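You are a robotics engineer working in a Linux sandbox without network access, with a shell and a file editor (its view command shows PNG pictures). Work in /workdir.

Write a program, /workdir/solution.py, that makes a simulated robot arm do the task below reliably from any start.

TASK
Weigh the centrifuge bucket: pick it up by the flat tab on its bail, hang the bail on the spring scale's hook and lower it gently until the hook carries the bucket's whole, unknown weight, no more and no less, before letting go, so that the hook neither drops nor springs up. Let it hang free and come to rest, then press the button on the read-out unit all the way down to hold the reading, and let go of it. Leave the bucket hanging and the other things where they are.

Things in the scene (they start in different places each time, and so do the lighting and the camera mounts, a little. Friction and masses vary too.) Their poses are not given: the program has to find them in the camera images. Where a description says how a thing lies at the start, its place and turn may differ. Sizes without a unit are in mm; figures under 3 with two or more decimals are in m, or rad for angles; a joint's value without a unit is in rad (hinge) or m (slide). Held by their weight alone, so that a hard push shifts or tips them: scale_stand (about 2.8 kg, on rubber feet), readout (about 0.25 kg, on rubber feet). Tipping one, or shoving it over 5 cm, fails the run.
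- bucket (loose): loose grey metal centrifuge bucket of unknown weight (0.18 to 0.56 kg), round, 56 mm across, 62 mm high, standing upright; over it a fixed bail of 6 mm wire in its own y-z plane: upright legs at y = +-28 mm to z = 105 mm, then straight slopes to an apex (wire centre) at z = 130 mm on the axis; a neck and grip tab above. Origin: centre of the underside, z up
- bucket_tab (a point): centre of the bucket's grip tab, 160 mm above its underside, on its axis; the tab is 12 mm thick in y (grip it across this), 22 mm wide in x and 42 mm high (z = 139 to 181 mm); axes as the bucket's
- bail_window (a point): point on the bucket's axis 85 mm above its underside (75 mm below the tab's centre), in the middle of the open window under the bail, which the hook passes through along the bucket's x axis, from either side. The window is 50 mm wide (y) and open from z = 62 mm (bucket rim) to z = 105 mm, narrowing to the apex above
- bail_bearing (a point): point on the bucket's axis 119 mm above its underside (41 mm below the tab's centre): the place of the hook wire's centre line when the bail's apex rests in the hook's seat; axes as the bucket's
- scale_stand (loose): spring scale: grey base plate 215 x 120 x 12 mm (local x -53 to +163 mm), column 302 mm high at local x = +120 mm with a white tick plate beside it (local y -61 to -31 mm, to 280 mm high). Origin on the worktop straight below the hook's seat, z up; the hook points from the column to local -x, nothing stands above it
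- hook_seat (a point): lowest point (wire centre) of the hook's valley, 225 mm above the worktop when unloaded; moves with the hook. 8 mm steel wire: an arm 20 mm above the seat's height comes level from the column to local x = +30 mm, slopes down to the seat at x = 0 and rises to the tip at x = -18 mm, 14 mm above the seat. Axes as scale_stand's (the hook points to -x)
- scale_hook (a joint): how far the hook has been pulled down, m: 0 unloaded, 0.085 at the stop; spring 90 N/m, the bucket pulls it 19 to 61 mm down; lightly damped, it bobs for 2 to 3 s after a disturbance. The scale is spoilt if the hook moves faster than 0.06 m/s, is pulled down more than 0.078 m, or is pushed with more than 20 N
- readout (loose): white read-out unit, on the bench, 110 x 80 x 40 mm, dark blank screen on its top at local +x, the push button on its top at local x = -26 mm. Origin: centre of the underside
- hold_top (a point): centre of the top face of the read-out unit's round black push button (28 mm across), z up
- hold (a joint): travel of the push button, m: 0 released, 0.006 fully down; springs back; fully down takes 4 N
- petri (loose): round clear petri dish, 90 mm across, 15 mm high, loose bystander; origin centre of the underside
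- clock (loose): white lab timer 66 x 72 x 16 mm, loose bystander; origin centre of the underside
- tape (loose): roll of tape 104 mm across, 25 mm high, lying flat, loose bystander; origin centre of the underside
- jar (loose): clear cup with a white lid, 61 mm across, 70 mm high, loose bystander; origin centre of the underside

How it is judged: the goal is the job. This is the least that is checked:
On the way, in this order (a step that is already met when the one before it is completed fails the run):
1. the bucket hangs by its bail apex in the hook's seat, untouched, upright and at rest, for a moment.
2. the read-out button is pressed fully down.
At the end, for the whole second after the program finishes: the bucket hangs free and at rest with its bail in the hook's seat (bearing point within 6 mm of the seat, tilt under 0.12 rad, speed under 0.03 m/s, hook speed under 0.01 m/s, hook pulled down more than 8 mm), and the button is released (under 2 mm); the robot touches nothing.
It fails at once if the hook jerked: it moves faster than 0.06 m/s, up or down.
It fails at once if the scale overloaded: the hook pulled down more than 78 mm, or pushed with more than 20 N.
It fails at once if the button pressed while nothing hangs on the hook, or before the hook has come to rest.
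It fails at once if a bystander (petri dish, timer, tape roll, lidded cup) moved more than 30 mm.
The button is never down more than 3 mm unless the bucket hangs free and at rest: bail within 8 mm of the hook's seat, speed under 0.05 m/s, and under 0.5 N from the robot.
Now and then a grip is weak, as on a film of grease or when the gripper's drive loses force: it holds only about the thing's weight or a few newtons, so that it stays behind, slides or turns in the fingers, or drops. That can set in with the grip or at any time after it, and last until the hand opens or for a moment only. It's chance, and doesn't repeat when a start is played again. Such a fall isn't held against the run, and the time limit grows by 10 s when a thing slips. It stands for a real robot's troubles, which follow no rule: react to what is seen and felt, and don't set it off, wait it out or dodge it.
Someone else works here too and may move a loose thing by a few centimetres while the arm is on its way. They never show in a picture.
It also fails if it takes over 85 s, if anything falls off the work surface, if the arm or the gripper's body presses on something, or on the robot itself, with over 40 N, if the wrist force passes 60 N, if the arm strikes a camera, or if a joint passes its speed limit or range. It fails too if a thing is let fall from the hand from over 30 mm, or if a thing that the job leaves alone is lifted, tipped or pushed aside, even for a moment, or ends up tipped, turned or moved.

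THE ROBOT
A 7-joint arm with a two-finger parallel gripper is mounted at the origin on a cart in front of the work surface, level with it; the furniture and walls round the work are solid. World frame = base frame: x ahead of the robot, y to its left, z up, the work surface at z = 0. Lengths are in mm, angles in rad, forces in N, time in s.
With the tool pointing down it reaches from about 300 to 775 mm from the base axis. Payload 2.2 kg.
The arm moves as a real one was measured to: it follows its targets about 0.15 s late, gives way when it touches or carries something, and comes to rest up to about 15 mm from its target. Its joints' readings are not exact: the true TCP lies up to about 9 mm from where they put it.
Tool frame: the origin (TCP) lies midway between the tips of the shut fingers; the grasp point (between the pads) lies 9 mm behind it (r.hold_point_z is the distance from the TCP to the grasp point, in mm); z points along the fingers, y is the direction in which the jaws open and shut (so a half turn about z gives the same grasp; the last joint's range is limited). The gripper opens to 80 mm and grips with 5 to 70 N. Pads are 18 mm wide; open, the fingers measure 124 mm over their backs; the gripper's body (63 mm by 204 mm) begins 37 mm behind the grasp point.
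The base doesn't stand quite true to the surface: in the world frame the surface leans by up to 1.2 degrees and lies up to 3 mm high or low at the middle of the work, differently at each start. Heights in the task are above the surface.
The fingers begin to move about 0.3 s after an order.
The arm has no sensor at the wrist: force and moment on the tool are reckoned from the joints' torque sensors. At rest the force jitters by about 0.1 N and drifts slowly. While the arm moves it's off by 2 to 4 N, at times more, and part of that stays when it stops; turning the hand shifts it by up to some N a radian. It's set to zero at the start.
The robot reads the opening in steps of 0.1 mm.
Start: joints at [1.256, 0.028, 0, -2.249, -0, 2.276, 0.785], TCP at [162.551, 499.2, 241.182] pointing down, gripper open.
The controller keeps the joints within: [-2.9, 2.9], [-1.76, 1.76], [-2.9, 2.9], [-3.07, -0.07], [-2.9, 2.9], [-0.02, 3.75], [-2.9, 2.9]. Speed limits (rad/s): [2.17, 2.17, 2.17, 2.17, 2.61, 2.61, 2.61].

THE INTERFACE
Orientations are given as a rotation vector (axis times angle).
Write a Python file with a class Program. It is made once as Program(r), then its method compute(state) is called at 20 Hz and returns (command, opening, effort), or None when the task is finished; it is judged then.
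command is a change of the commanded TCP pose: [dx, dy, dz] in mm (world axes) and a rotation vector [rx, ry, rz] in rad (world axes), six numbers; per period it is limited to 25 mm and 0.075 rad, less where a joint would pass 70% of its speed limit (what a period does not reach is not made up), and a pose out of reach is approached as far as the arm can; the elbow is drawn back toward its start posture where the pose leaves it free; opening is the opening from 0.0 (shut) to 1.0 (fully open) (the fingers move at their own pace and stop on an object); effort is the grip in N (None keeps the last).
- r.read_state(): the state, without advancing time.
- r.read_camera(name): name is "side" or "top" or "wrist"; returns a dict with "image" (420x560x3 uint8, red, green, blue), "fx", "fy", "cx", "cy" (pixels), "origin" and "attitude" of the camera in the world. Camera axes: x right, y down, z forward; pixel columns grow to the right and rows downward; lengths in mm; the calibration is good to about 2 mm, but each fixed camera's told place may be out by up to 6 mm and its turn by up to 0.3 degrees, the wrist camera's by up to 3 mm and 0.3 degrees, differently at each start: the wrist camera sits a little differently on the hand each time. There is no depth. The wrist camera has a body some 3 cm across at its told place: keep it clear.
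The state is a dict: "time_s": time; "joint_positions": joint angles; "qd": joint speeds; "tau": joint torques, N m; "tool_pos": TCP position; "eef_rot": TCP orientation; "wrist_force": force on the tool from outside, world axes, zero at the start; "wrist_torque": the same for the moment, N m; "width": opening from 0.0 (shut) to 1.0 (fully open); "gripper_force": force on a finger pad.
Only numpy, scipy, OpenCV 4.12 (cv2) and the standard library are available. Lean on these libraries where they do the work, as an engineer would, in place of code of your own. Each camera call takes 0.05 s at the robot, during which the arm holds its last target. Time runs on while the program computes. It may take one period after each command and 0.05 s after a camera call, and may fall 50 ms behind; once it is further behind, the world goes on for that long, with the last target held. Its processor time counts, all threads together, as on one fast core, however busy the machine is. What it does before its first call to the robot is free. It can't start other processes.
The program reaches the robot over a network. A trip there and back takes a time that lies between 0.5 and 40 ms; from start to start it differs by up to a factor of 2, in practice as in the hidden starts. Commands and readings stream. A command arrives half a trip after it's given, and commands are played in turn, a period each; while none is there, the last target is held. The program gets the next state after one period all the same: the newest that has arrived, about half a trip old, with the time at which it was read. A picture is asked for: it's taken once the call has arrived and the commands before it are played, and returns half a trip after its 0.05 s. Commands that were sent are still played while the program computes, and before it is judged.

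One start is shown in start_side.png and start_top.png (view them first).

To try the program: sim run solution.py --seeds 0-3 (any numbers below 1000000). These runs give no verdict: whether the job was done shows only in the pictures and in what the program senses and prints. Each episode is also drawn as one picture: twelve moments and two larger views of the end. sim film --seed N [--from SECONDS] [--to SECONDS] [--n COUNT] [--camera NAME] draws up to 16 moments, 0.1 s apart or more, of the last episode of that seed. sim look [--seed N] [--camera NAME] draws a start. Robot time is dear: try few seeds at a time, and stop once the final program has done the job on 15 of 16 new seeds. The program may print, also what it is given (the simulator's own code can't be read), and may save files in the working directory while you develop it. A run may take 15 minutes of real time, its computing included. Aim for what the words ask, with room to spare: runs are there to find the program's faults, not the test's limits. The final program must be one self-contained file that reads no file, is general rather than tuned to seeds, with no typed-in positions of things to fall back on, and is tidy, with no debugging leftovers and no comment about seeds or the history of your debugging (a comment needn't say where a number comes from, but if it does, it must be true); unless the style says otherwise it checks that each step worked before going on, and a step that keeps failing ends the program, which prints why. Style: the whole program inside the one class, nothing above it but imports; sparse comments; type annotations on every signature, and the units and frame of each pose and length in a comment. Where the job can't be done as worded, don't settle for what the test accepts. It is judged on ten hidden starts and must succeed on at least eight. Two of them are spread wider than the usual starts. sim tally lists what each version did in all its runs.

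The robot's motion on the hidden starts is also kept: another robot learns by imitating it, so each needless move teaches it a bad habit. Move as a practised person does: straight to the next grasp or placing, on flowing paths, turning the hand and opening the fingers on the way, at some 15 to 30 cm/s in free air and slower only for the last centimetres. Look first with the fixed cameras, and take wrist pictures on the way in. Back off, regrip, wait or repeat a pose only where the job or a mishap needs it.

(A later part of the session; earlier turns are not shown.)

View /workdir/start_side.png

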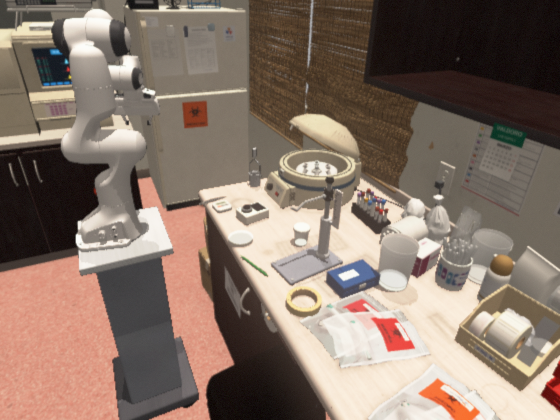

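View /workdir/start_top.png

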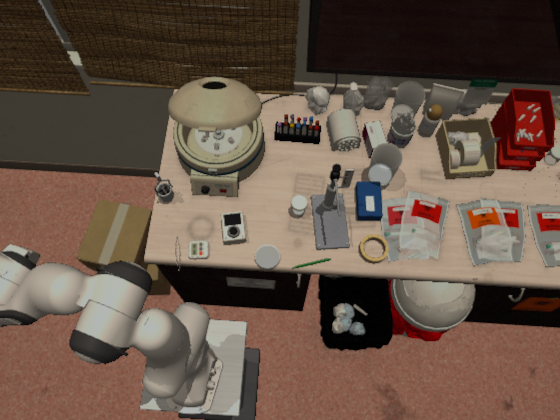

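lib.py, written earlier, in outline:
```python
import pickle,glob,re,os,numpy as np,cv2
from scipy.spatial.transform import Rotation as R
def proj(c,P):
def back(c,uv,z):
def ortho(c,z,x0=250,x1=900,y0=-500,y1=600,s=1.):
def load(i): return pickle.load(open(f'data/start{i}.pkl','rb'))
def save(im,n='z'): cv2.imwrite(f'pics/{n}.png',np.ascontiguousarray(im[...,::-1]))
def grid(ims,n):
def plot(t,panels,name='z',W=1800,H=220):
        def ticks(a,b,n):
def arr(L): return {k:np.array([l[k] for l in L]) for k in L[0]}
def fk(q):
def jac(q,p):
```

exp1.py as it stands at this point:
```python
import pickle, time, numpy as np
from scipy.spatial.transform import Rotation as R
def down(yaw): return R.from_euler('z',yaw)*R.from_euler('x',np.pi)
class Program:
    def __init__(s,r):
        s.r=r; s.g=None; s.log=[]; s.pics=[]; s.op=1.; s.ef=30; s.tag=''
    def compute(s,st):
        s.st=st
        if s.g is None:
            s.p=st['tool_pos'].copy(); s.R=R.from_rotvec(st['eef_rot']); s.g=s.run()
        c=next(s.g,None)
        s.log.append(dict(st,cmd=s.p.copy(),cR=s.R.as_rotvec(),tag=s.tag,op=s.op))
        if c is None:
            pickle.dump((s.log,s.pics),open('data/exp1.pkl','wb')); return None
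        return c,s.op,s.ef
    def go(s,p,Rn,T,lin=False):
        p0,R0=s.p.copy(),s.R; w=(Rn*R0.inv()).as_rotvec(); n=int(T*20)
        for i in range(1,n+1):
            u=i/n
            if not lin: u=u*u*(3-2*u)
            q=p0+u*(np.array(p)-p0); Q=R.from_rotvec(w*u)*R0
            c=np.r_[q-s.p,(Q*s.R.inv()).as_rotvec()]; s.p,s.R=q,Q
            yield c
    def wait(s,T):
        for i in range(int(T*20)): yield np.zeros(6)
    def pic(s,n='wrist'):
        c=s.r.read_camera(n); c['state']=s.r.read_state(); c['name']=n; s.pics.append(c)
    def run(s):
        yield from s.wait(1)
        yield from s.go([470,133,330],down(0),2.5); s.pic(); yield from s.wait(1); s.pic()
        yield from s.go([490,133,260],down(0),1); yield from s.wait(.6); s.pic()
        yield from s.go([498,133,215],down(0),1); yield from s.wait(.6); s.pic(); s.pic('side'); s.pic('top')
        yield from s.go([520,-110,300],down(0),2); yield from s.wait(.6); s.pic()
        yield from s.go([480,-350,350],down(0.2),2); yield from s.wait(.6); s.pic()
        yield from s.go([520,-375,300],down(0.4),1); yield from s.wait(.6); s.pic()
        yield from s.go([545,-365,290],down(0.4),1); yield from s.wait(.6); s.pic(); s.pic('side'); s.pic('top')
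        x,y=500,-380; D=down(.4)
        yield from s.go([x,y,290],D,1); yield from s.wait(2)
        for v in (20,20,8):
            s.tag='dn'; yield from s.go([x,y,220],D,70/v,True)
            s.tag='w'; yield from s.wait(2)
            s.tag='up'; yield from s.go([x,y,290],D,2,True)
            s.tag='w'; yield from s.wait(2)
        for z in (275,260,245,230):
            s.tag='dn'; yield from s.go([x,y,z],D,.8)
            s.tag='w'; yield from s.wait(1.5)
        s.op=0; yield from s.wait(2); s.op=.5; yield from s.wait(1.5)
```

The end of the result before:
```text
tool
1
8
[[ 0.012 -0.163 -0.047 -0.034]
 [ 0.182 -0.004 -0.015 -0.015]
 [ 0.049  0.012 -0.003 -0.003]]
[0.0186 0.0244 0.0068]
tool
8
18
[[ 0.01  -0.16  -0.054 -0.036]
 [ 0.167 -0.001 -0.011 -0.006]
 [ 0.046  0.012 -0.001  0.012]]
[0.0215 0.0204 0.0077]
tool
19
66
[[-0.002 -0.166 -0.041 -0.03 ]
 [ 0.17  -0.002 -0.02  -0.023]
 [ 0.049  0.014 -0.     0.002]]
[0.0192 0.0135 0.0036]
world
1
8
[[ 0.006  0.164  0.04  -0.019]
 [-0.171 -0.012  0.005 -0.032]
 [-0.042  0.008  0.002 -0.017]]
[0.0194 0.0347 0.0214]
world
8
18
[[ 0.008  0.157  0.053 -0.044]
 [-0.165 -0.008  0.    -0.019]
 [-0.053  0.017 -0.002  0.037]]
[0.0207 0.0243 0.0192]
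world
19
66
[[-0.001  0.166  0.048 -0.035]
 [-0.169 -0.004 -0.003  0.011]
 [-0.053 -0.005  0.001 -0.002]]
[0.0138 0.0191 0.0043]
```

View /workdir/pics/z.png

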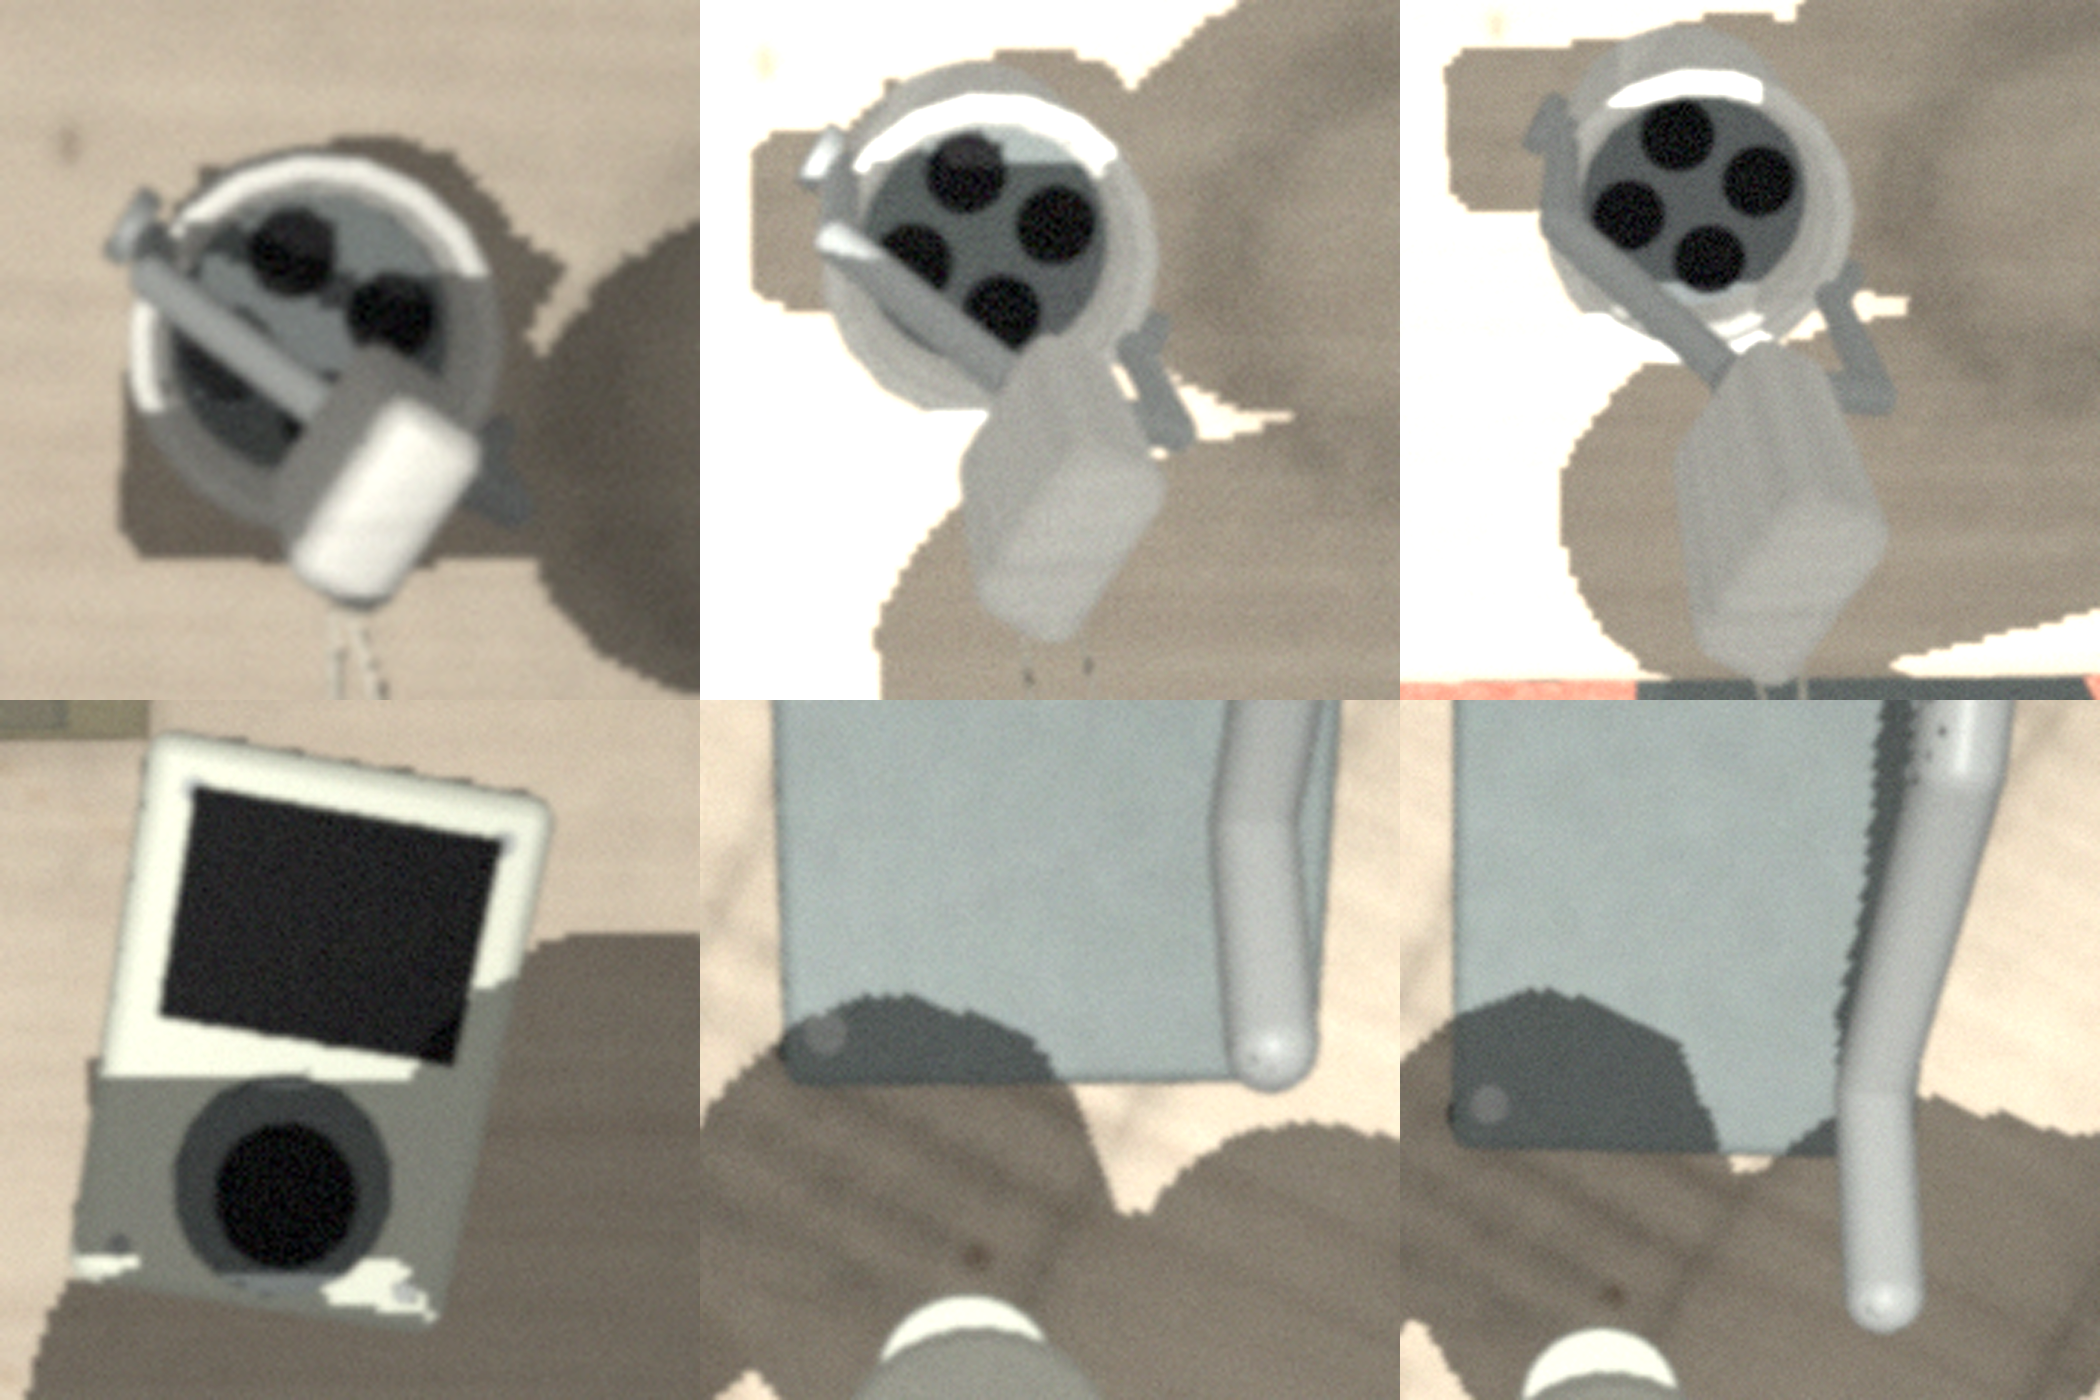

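```bash
cd /workdir; cat > meas.py <<'E'
from lib import *
L,P=pickle.load(open('data/exp1.pkl','rb'))
def tri(obs):
    A=np.zeros((3,3));b=np.zeros(3)
    for c,uv in obs:
        d=back(c,uv,0)-c['origin']; d/=np.linalg.norm(d); M=np.eye(3)-np.outer(d,d); A+=M;b+=M@c['origin']
    return np.linalg.solve(A,b)
z=lambda x0,y0,w,u,v:(x0+(u+.5)*w/700-.5,y0+(v+.5)*w/700-.5)
for a,b,c in (((292,252),(266,174),(277,135)),((392,317),(356,224),(358,181))):
    print(tri([(P[1],z(230,50,140,*a)),(P[2],z(210,80,190,*b)),(P[3],z(190,110,240,*c))]))
print('tab',tri([(P[1],z(230,50,140,385,497)),(P[2],z(210,80,190,372,540)),(P[3],z(190,110,240,394,590))]))
H=np.array([back(P[3],z(190,110,240,*c),60) for c in ((277,135),(358,181),(309,258),(228,215))]); print(H,H.mean(0),np.linalg.norm(H-np.roll(H,1,0),axis=1))
print('tip',tri([(P[8],z(210,0,200,572,346)),(P[9],z(220,0,230,485,594))]))
def o(c,zz,x,y,h,s): return ortho(c,zz,x-h,x+h,y-h,y+h,s)
m=H.mean(0)
d=load(3)
save(grid([np.clip(o(P[3],60,m[0],m[1],40,.1)*2.5,0,255).astype(np.uint8),o(P[6],40,555,-110,80,.2),cv2.resize(load(3)['side']['image'][140:280,260:400],(800,800),interpolation=cv2.INTER_CUBIC),cv2.resize(P[10]['image'][130:280,260:410],(800,800),interpolation=cv2.INTER_CUBIC)],2))
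E
python3 meas.py
```

View /workdir/pics/z.png

```text
[511.03193527 130.98457838  62.94457621]
[501.1078052  115.20022446  58.53325126]
tab [498.03667757 127.31292999 194.18809869]
[[510.34632984 132.00221658  60.        ]
 [501.2447856  116.71007249  60.        ]
 [486.09752988 125.79845828  60.        ]
 [494.99269736 141.27221684  60.        ]] [498.17033567 128.94574105  60.        ] [17.93507555 17.7957236  17.66460054 17.84828306]
tip [ 574.95509303 -368.94789182  246.92502039]
```

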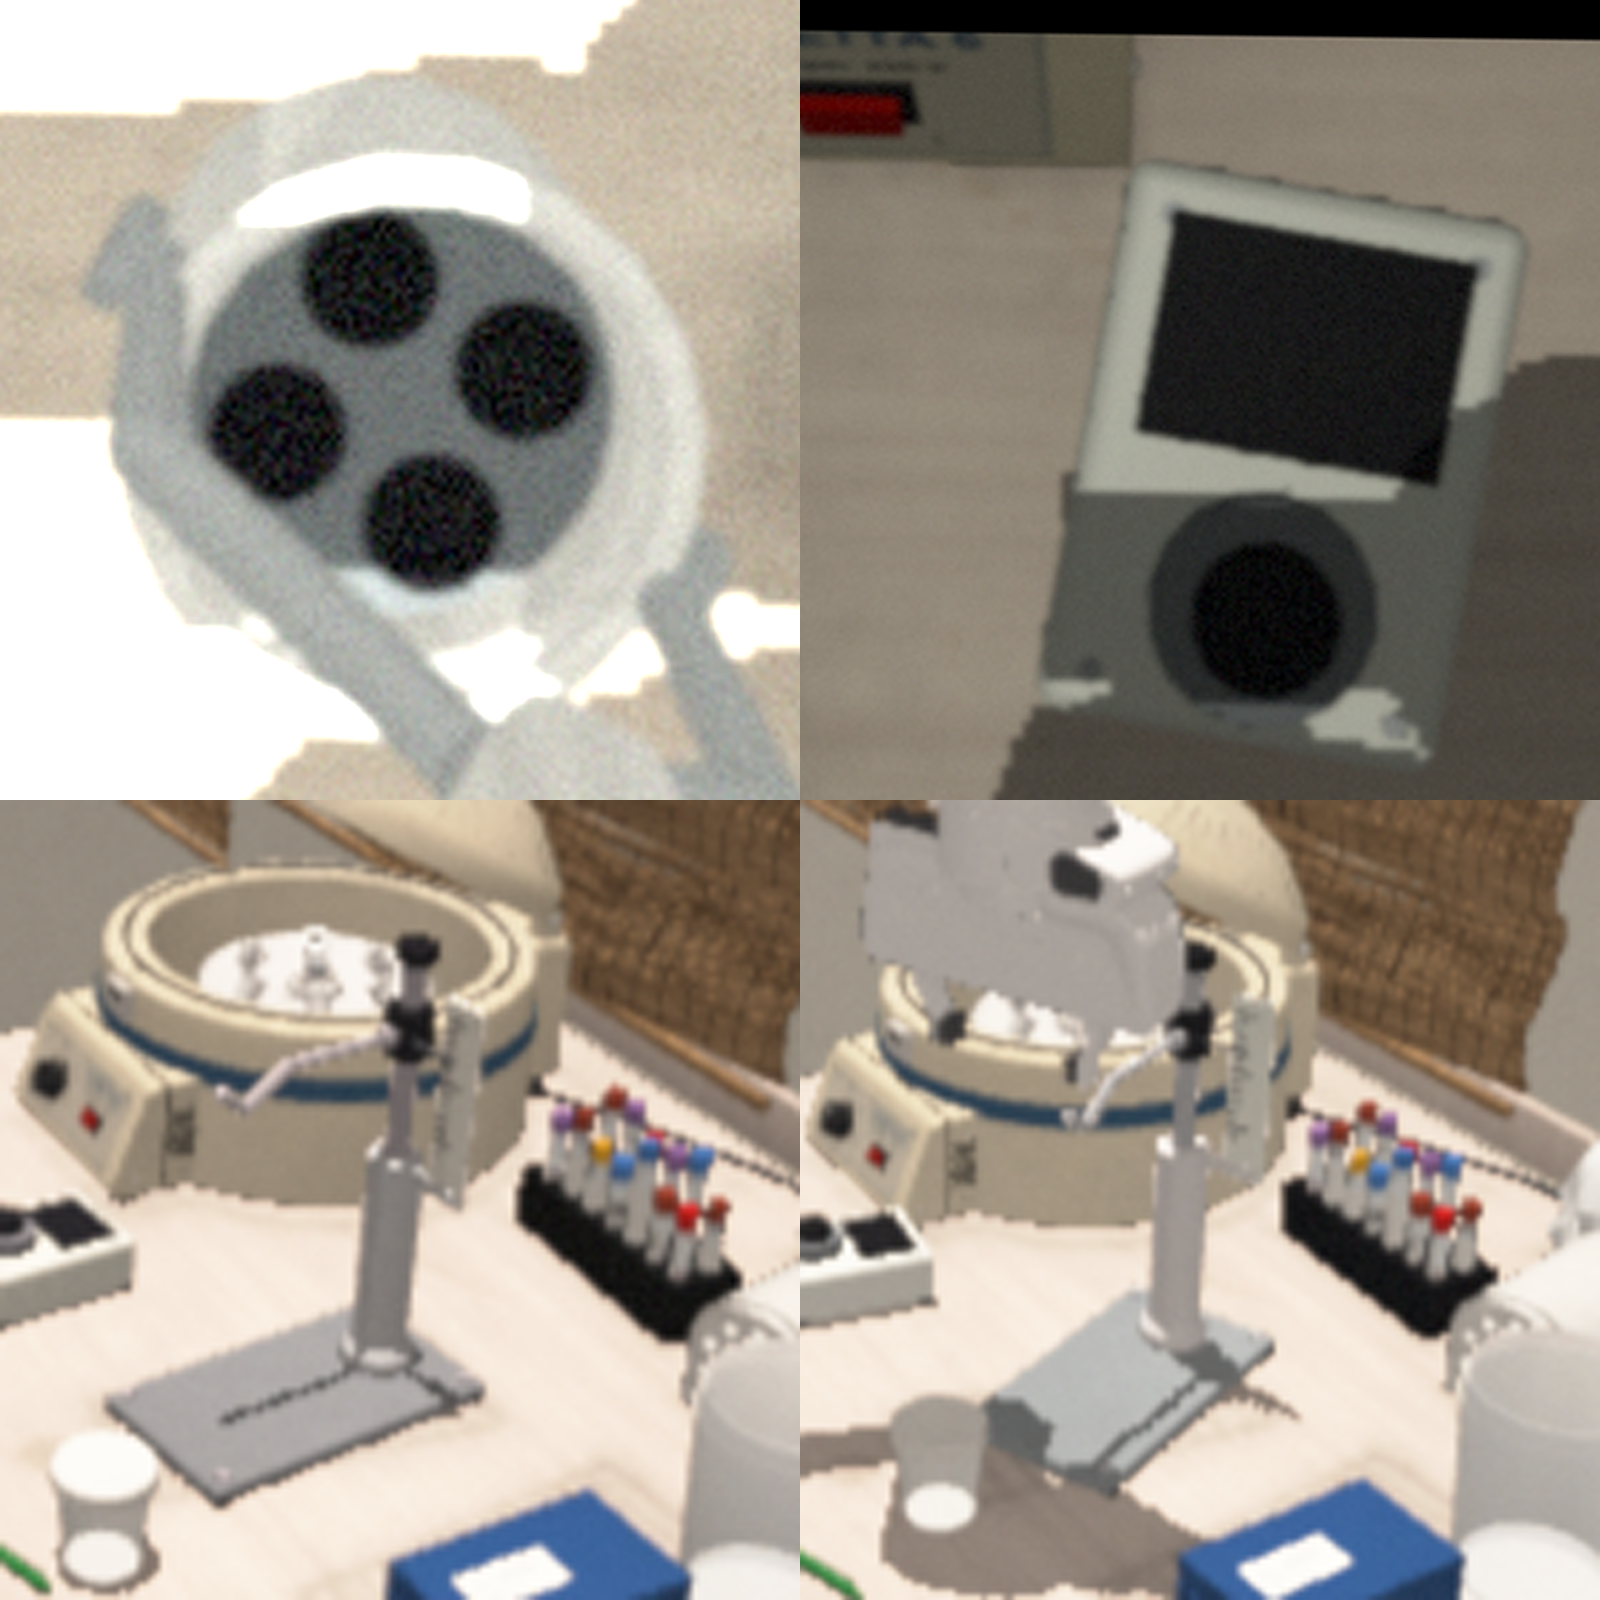

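```bash
cd /workdir; python3 - <<'E'
s=open('exp1.py').read()
s=s[:s.index('    def run(s)')].replace('exp1.pkl','exp2.pkl').replace("op=s.op)","op=s.op,ef=s.ef)").replace("        if c is None:\n","        if len(s.log)>900 and len(s.log)%40==0: pickle.dump((s.log,[]),open('data/exp2p.pkl','wb'))\n        if c is None:\n")
s+='''
    def settle(s,p,Rn,T):
        for i in range(int(T*20)):
            e=(np.array(p)-s.st['tool_pos'])*.1; w=(Rn*R.from_rotvec(s.st['eef_rot']).inv()).as_rotvec()*.1
            s.p=s.p+e; s.R=R.from_rotvec(w)*s.R
            yield np.r_[e,w]
    def rel(s,d,T,lin=False): yield from s.go(s.p+d,s.R,T,lin)
    def run(s):
        B=down(-.538); s.op=.5
        yield from s.go([498,128.5,260],B,2.5); s.pic()
        yield from s.go([498,128.5,215],B,.7); yield from s.settle([498,128.5,215],B,1); s.pic()
        yield from s.rel([0,0,-53],2,True); yield from s.wait(.4); yield from s.settle([498,128.5,162],B,.6);s.pic()
        s.op=0; s.ef=30; yield from s.wait(1.5); s.pic()
        w=s.st['width']
        s.ef=5; yield from s.wait(1)
        s.ef=1; yield from s.wait(1)
        s.ef=5
        for d in np.linspace(-4,1,100):
            s.op=w+d/80; yield np.zeros(6)
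        yield from s.wait(.5)
        s.op=0; s.ef=30; yield from s.wait(1.2)
        yield from s.rel([0,0,30],2,True);yield from s.rel([0,0,100],1.2); s.pic()
        D=down(.42); a=np.array([np.cos(.42),np.sin(.42),0]); S=np.array([591.4,-361.7,233+162-8-119+25])
        yield from s.go(S-a*90,D,3); yield from s.settle(S-a*90,D,1); s.pic()
        yield from s.rel(a*40,.8); s.pic(); yield from s.settle(S-a*50,D,1); s.pic()
        yield from s.rel(a*50,1.2); yield from s.settle(S,D,1); s.pic(); s.pic('side')
        yield from s.rel([0,0,-15],.75,True); yield from s.settle(S-[0,0,15],D,1.5); s.pic()
        yield from s.rel([0,0,-10],.5,True)
        yield from s.rel([0,0,-38],2.5,True); yield from s.wait(1.5); s.pic(); s.pic('side')
        s.ef=5; yield from s.wait(1); s.pic()
        for i,d in enumerate(np.linspace(-3,1,120)):
            s.op=w+d/80; yield np.zeros(6)
            if i%10==0: s.pic()
        s.op=.5
        for i in range(30):
            yield np.zeros(6); s.pic()
        yield from s.wait(2); s.pic(); s.pic('side')
'''
open('exp2.py','w').write(s)
E
sim run exp2.py --seeds 0; python3 -c "
from lib import *
L,P=pickle.load(open('data/exp2.pkl','rb')); A=arr(L); t=A['time_s']
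er=(R.from_rotvec(A['eef_rot'])*R.from_rotvec(A['cR']).inv()).as_rotvec()
plot(t,[('z',np.c_[A['tool_pos'][:,2],A['cmd'][:,2]]),('err',np.clip(A['tool_pos']-A['cmd'],-10,10)),('roterr',np.clip(er,-.04,.04)),('F',A['wrist_force']),('M',A['wrist_torque']),('w',np.clip(np.c_[A['width'],A['op']]*80,7,14)),('gf',np.c_[A['gripper_force'],A['ef']])],'z2')
save(grid([p['image'] for p in P[:15]+P[-2:-1]],4))
"
```

View /workdir/pics/z.png

View /workdir/pics/z2.png

```text
seed 0: ran (50.93 s)
  peaks (forces smoothed over 0.04 s; joint_speed as a share of its limit): {'wrist_N': 2.81, 'joint_speed': 0.38}
seed 0 drawn, picture: /workdir/pics/film_28_0.png
1 run
```

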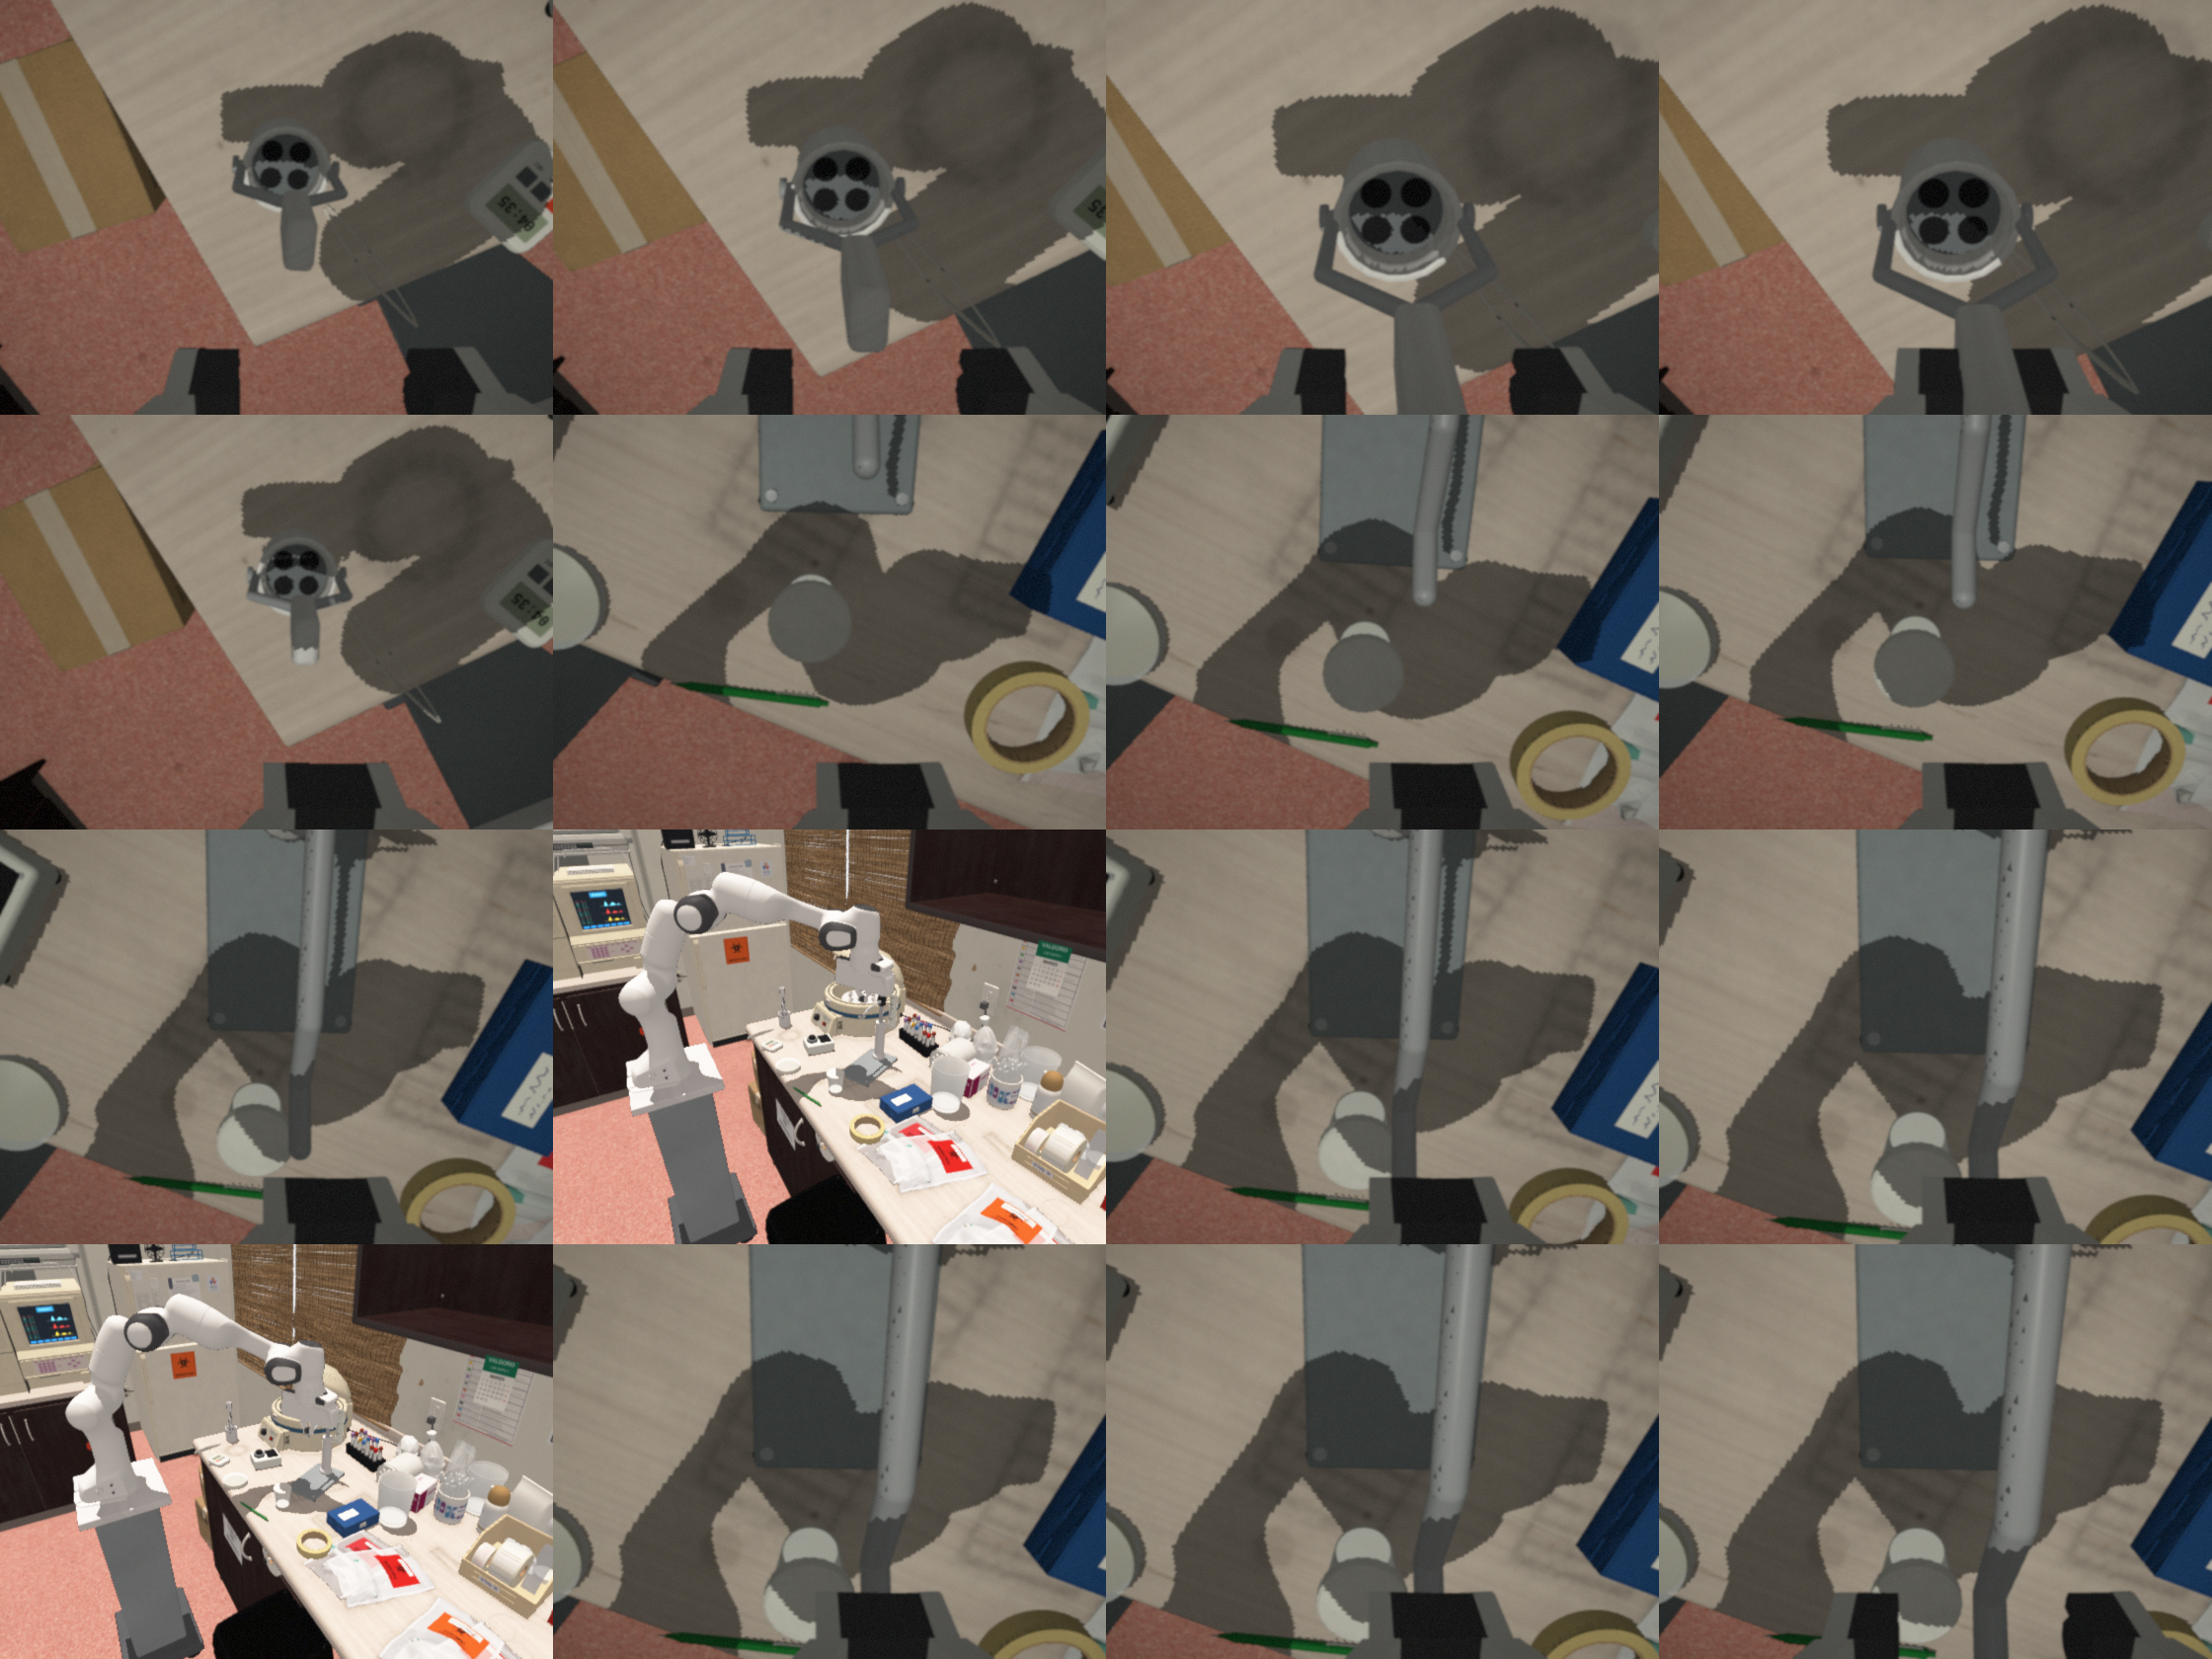

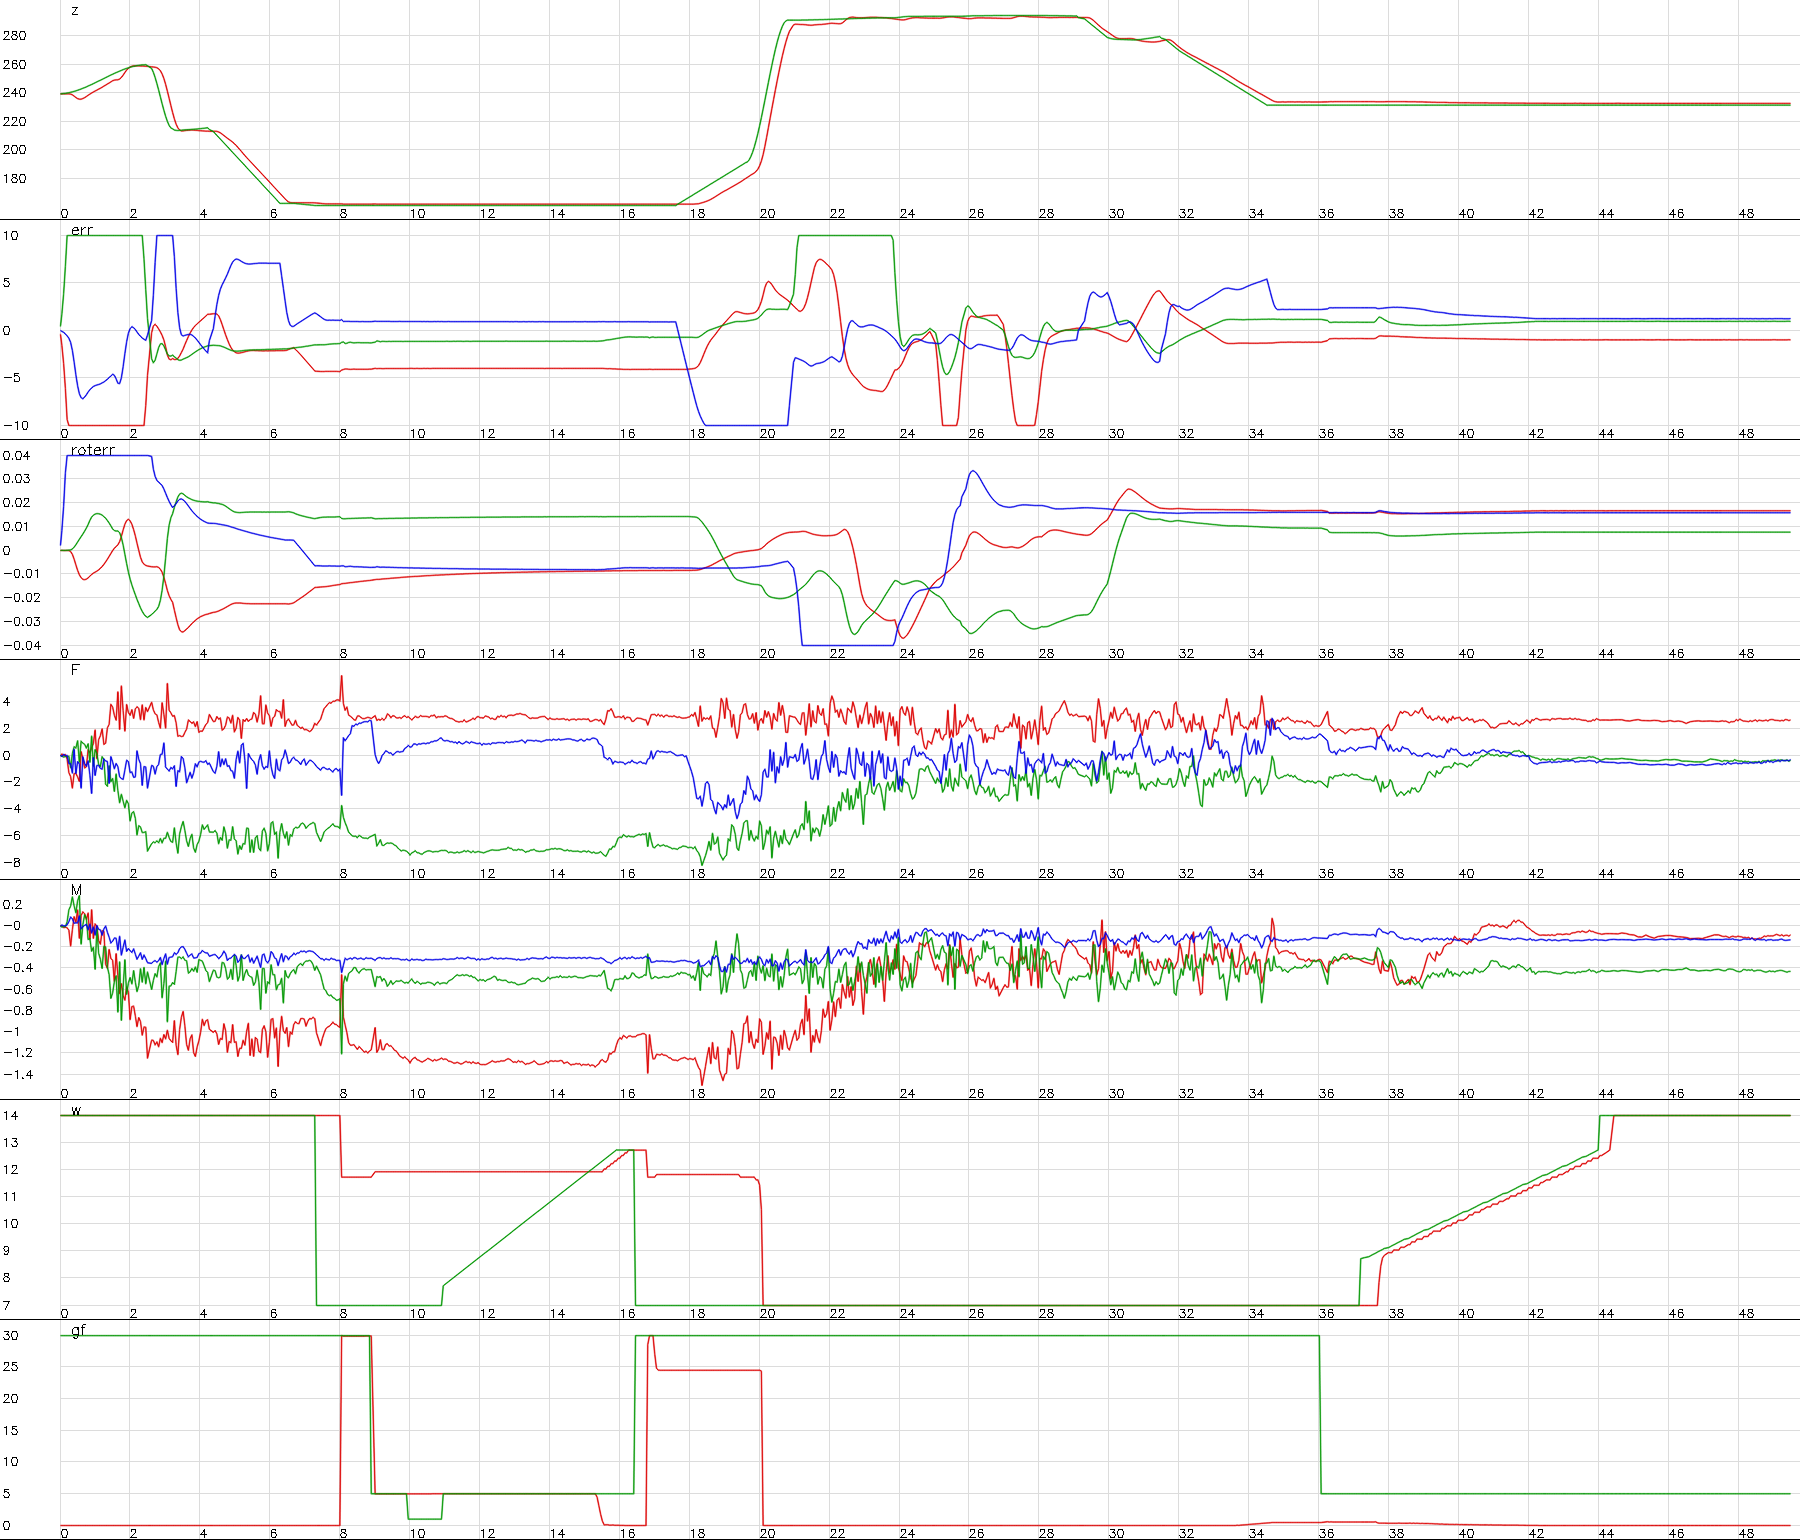

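```bash
cd /workdir; python3 -c "
from lib import *
L,P=pickle.load(open('data/exp2.pkl','rb')); A=arr(L); t=A['time_s']
np.set_printoptions(suppress=True,linewidth=150)
X=np.c_[t,A['op']*80,A['width']*80,A['gripper_force'],A['wrist_force'][:,2],A['tool_pos'][:,2],A['cmd'][:,2]].round(3)
print(X[(t>7.8)&(t<8.3)]);print(X[(t>8.8)&(t<9.2)]);print(X[(t>14.7)&(t<15.8)]);print(X[(t>16.5)&(t<20.2)])
"
```

```text
[[  7.842   0.     30.807   0.     -1.023 162.407 161.332]
 [  7.892   0.     26.037   0.     -0.968 162.404 161.332]
 [  7.942   0.     21.068   0.     -1.132 162.4   161.332]
 [  7.992   0.     16.199   0.     -1.009 162.397 161.332]
 [  8.042   0.     11.727  30.027  -2.964 162.46  161.332]
 [  8.092   0.     11.727  29.924   1.323 162.289 161.332]
 [  8.142   0.     11.727  29.916   1.098 162.288 161.332]
 [  8.192   0.     11.727  29.918   1.283 162.292 161.332]
 [  8.242   0.     11.727  29.923   1.484 162.284 161.332]
 [  8.292   0.     11.727  29.925   1.631 162.274 161.332]]
[[  8.842   0.     11.727  29.93    2.622 162.265 161.332]
 [  8.892   0.     11.727  29.93    2.576 162.259 161.332]
 [  9.      0.     11.925   4.993   0.077 162.301 161.332]
 [  9.05    0.     11.925   4.994  -0.349 162.289 161.332]
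 [  9.1     0.     11.925   4.993  -0.588 162.289 161.332]
 [  9.15    0.     11.925   4.993  -0.362 162.287 161.332]]
[[ 14.75   11.565  11.925   5.007   1.098 162.251 161.332]
 [ 14.8    11.616  11.925   5.007   1.083 162.251 161.332]
 [ 14.85   11.666  11.925   5.007   1.166 162.248 161.332]
 [ 14.9    11.717  11.925   5.007   1.2   162.25  161.332]
 [ 14.95   11.767  11.925   5.007   1.103 162.244 161.332]
 [ 15.     11.818  11.925   5.007   1.094 162.253 161.332]
 [ 15.05   11.868  11.925   5.007   1.22  162.246 161.332]
 [ 15.1    11.919  11.925   5.007   1.187 162.248 161.332]
 [ 15.15   11.969  11.925   5.007   1.181 162.252 161.332]
 [ 15.2    12.02   11.925   5.007   1.28  162.252 161.332]
 [ 15.25   12.07   11.925   5.007   1.298 162.25  161.332]
 [ 15.3    12.121  11.925   5.007   1.258 162.249 161.332]
 [ 15.35   12.171  11.925   4.445   1.192 162.251 161.332]
 [ 15.4    12.222  11.925   3.11    0.874 162.254 161.332]
 [ 15.45   12.272  11.925   1.776   0.816 162.247 161.332]
 [ 15.5    12.323  11.925   0.698   0.675 162.255 161.332]
 [ 15.55   12.373  12.025   0.087  -0.134 162.253 161.332]
 [ 15.6    12.424  12.025   0.101  -0.185 162.251 161.332]
 [ 15.65   12.474  12.124   0.108  -0.309 162.249 161.332]
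 [ 15.7    12.525  12.124   0.058  -0.152 162.251 161.332]
 [ 15.75   12.575  12.224   0.052  -0.292 162.25  161.332]]
[[ 16.55    0.     12.72    0.     -0.49  162.25  161.332]
 [ 16.6     0.     12.72    0.     -0.463 162.25  161.332]
 [ 16.65    0.     12.72    0.     -0.563 162.252 161.332]
 [ 16.7     0.     12.72    0.     -0.567 162.248 161.332]
 [ 16.75    0.     12.72    0.     -0.615 162.249 161.332]
 [ 16.8     0.     11.727  28.553  -0.264 162.246 161.332]
 [ 16.85    0.     11.727  29.991  -0.219 162.227 161.332]
 [ 16.9     0.     11.727  29.992   0.339 162.229 161.332]
 [ 16.95    0.     11.727  29.992  -0.25  162.23  161.332]
 [ 17.      0.     11.727  27.069   0.003 162.23  161.332]
 [ 17.05    0.     11.826  24.815   0.324 162.229 161.332]
 [ 17.1     0.     11.826  24.562   0.347 162.229 161.332]
 [ 17.15    0.     11.826  24.532   0.262 162.232 161.332]
 [ 17.2     0.     11.826  24.529   0.313 162.229 161.332]
 [ 17.25    0.     11.826  24.528   0.27  162.232 161.332]
 [ 17.3     0.     11.826  24.528   0.264 162.23  161.332]
 [ 17.35    0.     11.826  24.528   0.229 162.235 161.332]
 [ 17.4     0.     11.826  24.528   0.274 162.223 161.332]
 [ 17.45    0.     11.826  24.528   0.291 162.228 161.332]
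 [ 17.5     0.     11.826  24.528   0.213 162.228 161.332]
 [ 17.55    0.     11.826  24.527   0.132 162.228 161.332]
 [ 17.6     0.     11.826  24.528   0.034 162.232 161.332]
 [ 17.65    0.     11.826  24.527  -0.008 162.235 162.082]
 [ 17.7     0.     11.826  24.528   0.017 162.231 162.832]
 [ 17.75    0.     11.826  24.527   0.036 162.233 163.582]
 [ 17.8     0.     11.826  24.527   0.038 162.227 164.332]
 [ 17.85    0.     11.826  24.528  -0.079 162.23  165.082]
 [ 17.9     0.     11.826  24.528  -0.036 162.233 165.832]
 [ 17.95    0.     11.826  24.528  -0.44  162.246 166.582]
 [ 18.      0.     11.826  24.527  -0.81  162.266 167.332]
 [ 18.05    0.     11.826  24.528  -1.185 162.273 168.082]
 [ 18.1     0.     11.826  24.528  -1.653 162.294 168.832]
 [ 18.15    0.     11.826  24.529  -2.403 162.323 169.582]
 [ 18.2     0.     11.826  24.528  -3.19  162.391 170.332]
 [ 18.25    0.     11.826  24.528  -3.229 162.558 171.082]
 [ 18.3     0.     11.826  24.528  -3.023 162.824 171.832]
 [ 18.35    0.     11.826  24.528  -3.767 163.178 172.582]
 [ 18.4     0.     11.826  24.528  -3.069 163.579 173.332]
 [ 18.45    0.     11.826  24.528  -2.093 163.988 174.082]
 [ 18.5     0.     11.826  24.528  -1.942 164.45  174.832]
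 [ 18.55    0.     11.826  24.529  -2.16  164.983 175.582]
 [ 18.6     0.     11.826  24.528  -3.261 165.592 176.332]
 [ 18.65    0.     11.826  24.528  -3.4   166.27  177.082]
 [ 18.7     0.     11.826  24.528  -3.958 167.01  177.832]
 [ 18.75    0.     11.826  24.528  -4.331 167.799 178.582]
 [ 18.8     0.     11.826  24.528  -3.491 168.587 179.332]
 [ 18.85    0.     11.826  24.528  -3.615 169.36  180.082]
 [ 18.9     0.     11.826  24.528  -3.772 170.108 180.832]
 [ 18.95    0.     11.826  24.528  -4.037 170.823 181.582]
 [ 19.      0.     11.826  24.528  -3.651 171.528 182.332]
 [ 19.05    0.     11.826  24.528  -3.884 172.206 183.082]
 [ 19.1     0.     11.826  24.528  -2.94  172.89  183.832]
 [ 19.15    0.     11.826  24.528  -3.717 173.573 184.582]
 [ 19.2     0.     11.826  24.528  -3.465 174.258 185.332]
 [ 19.25    0.     11.826  24.528  -3.201 174.956 186.082]
 [ 19.3     0.     11.826  24.526  -4.17  175.636 186.832]
 [ 19.35    0.     11.826  24.526  -4.697 176.327 187.582]
 [ 19.4     0.     11.826  24.526  -4.331 177.056 188.332]
 [ 19.45    0.     11.727  24.526  -3.613 177.814 189.082]
 [ 19.5     0.     11.727  24.525  -3.498 178.599 189.832]
 [ 19.55    0.     11.727  24.525  -2.614 179.404 190.582]
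 [ 19.6     0.     11.727  24.525  -2.891 180.215 191.332]
 [ 19.65    0.     11.727  24.525  -1.528 181.037 191.838]
 [ 19.7     0.     11.727  24.525  -1.829 181.843 193.3  ]
 [ 19.75    0.     11.727  24.524  -2.49  182.646 195.629]
 [ 19.8     0.     11.727  24.524  -2.609 183.413 198.739]
 [ 19.85    0.     11.727  24.524  -3.289 184.199 202.544]
 [ 19.9     0.     11.627  24.523  -2.936 185.23  206.957]
 [ 19.95    0.     11.627  24.521  -3.236 186.81  211.89 ]
 [ 20.      0.     11.429  24.518  -3.421 189.185 217.258]
 [ 20.05    0.     10.534  24.395  -2.916 192.487 222.973]
 [ 20.1     0.      3.677   0.     -1.245 196.995 228.948]
 [ 20.15    0.      1.292   0.     -1.015 202.732 235.096]]
```

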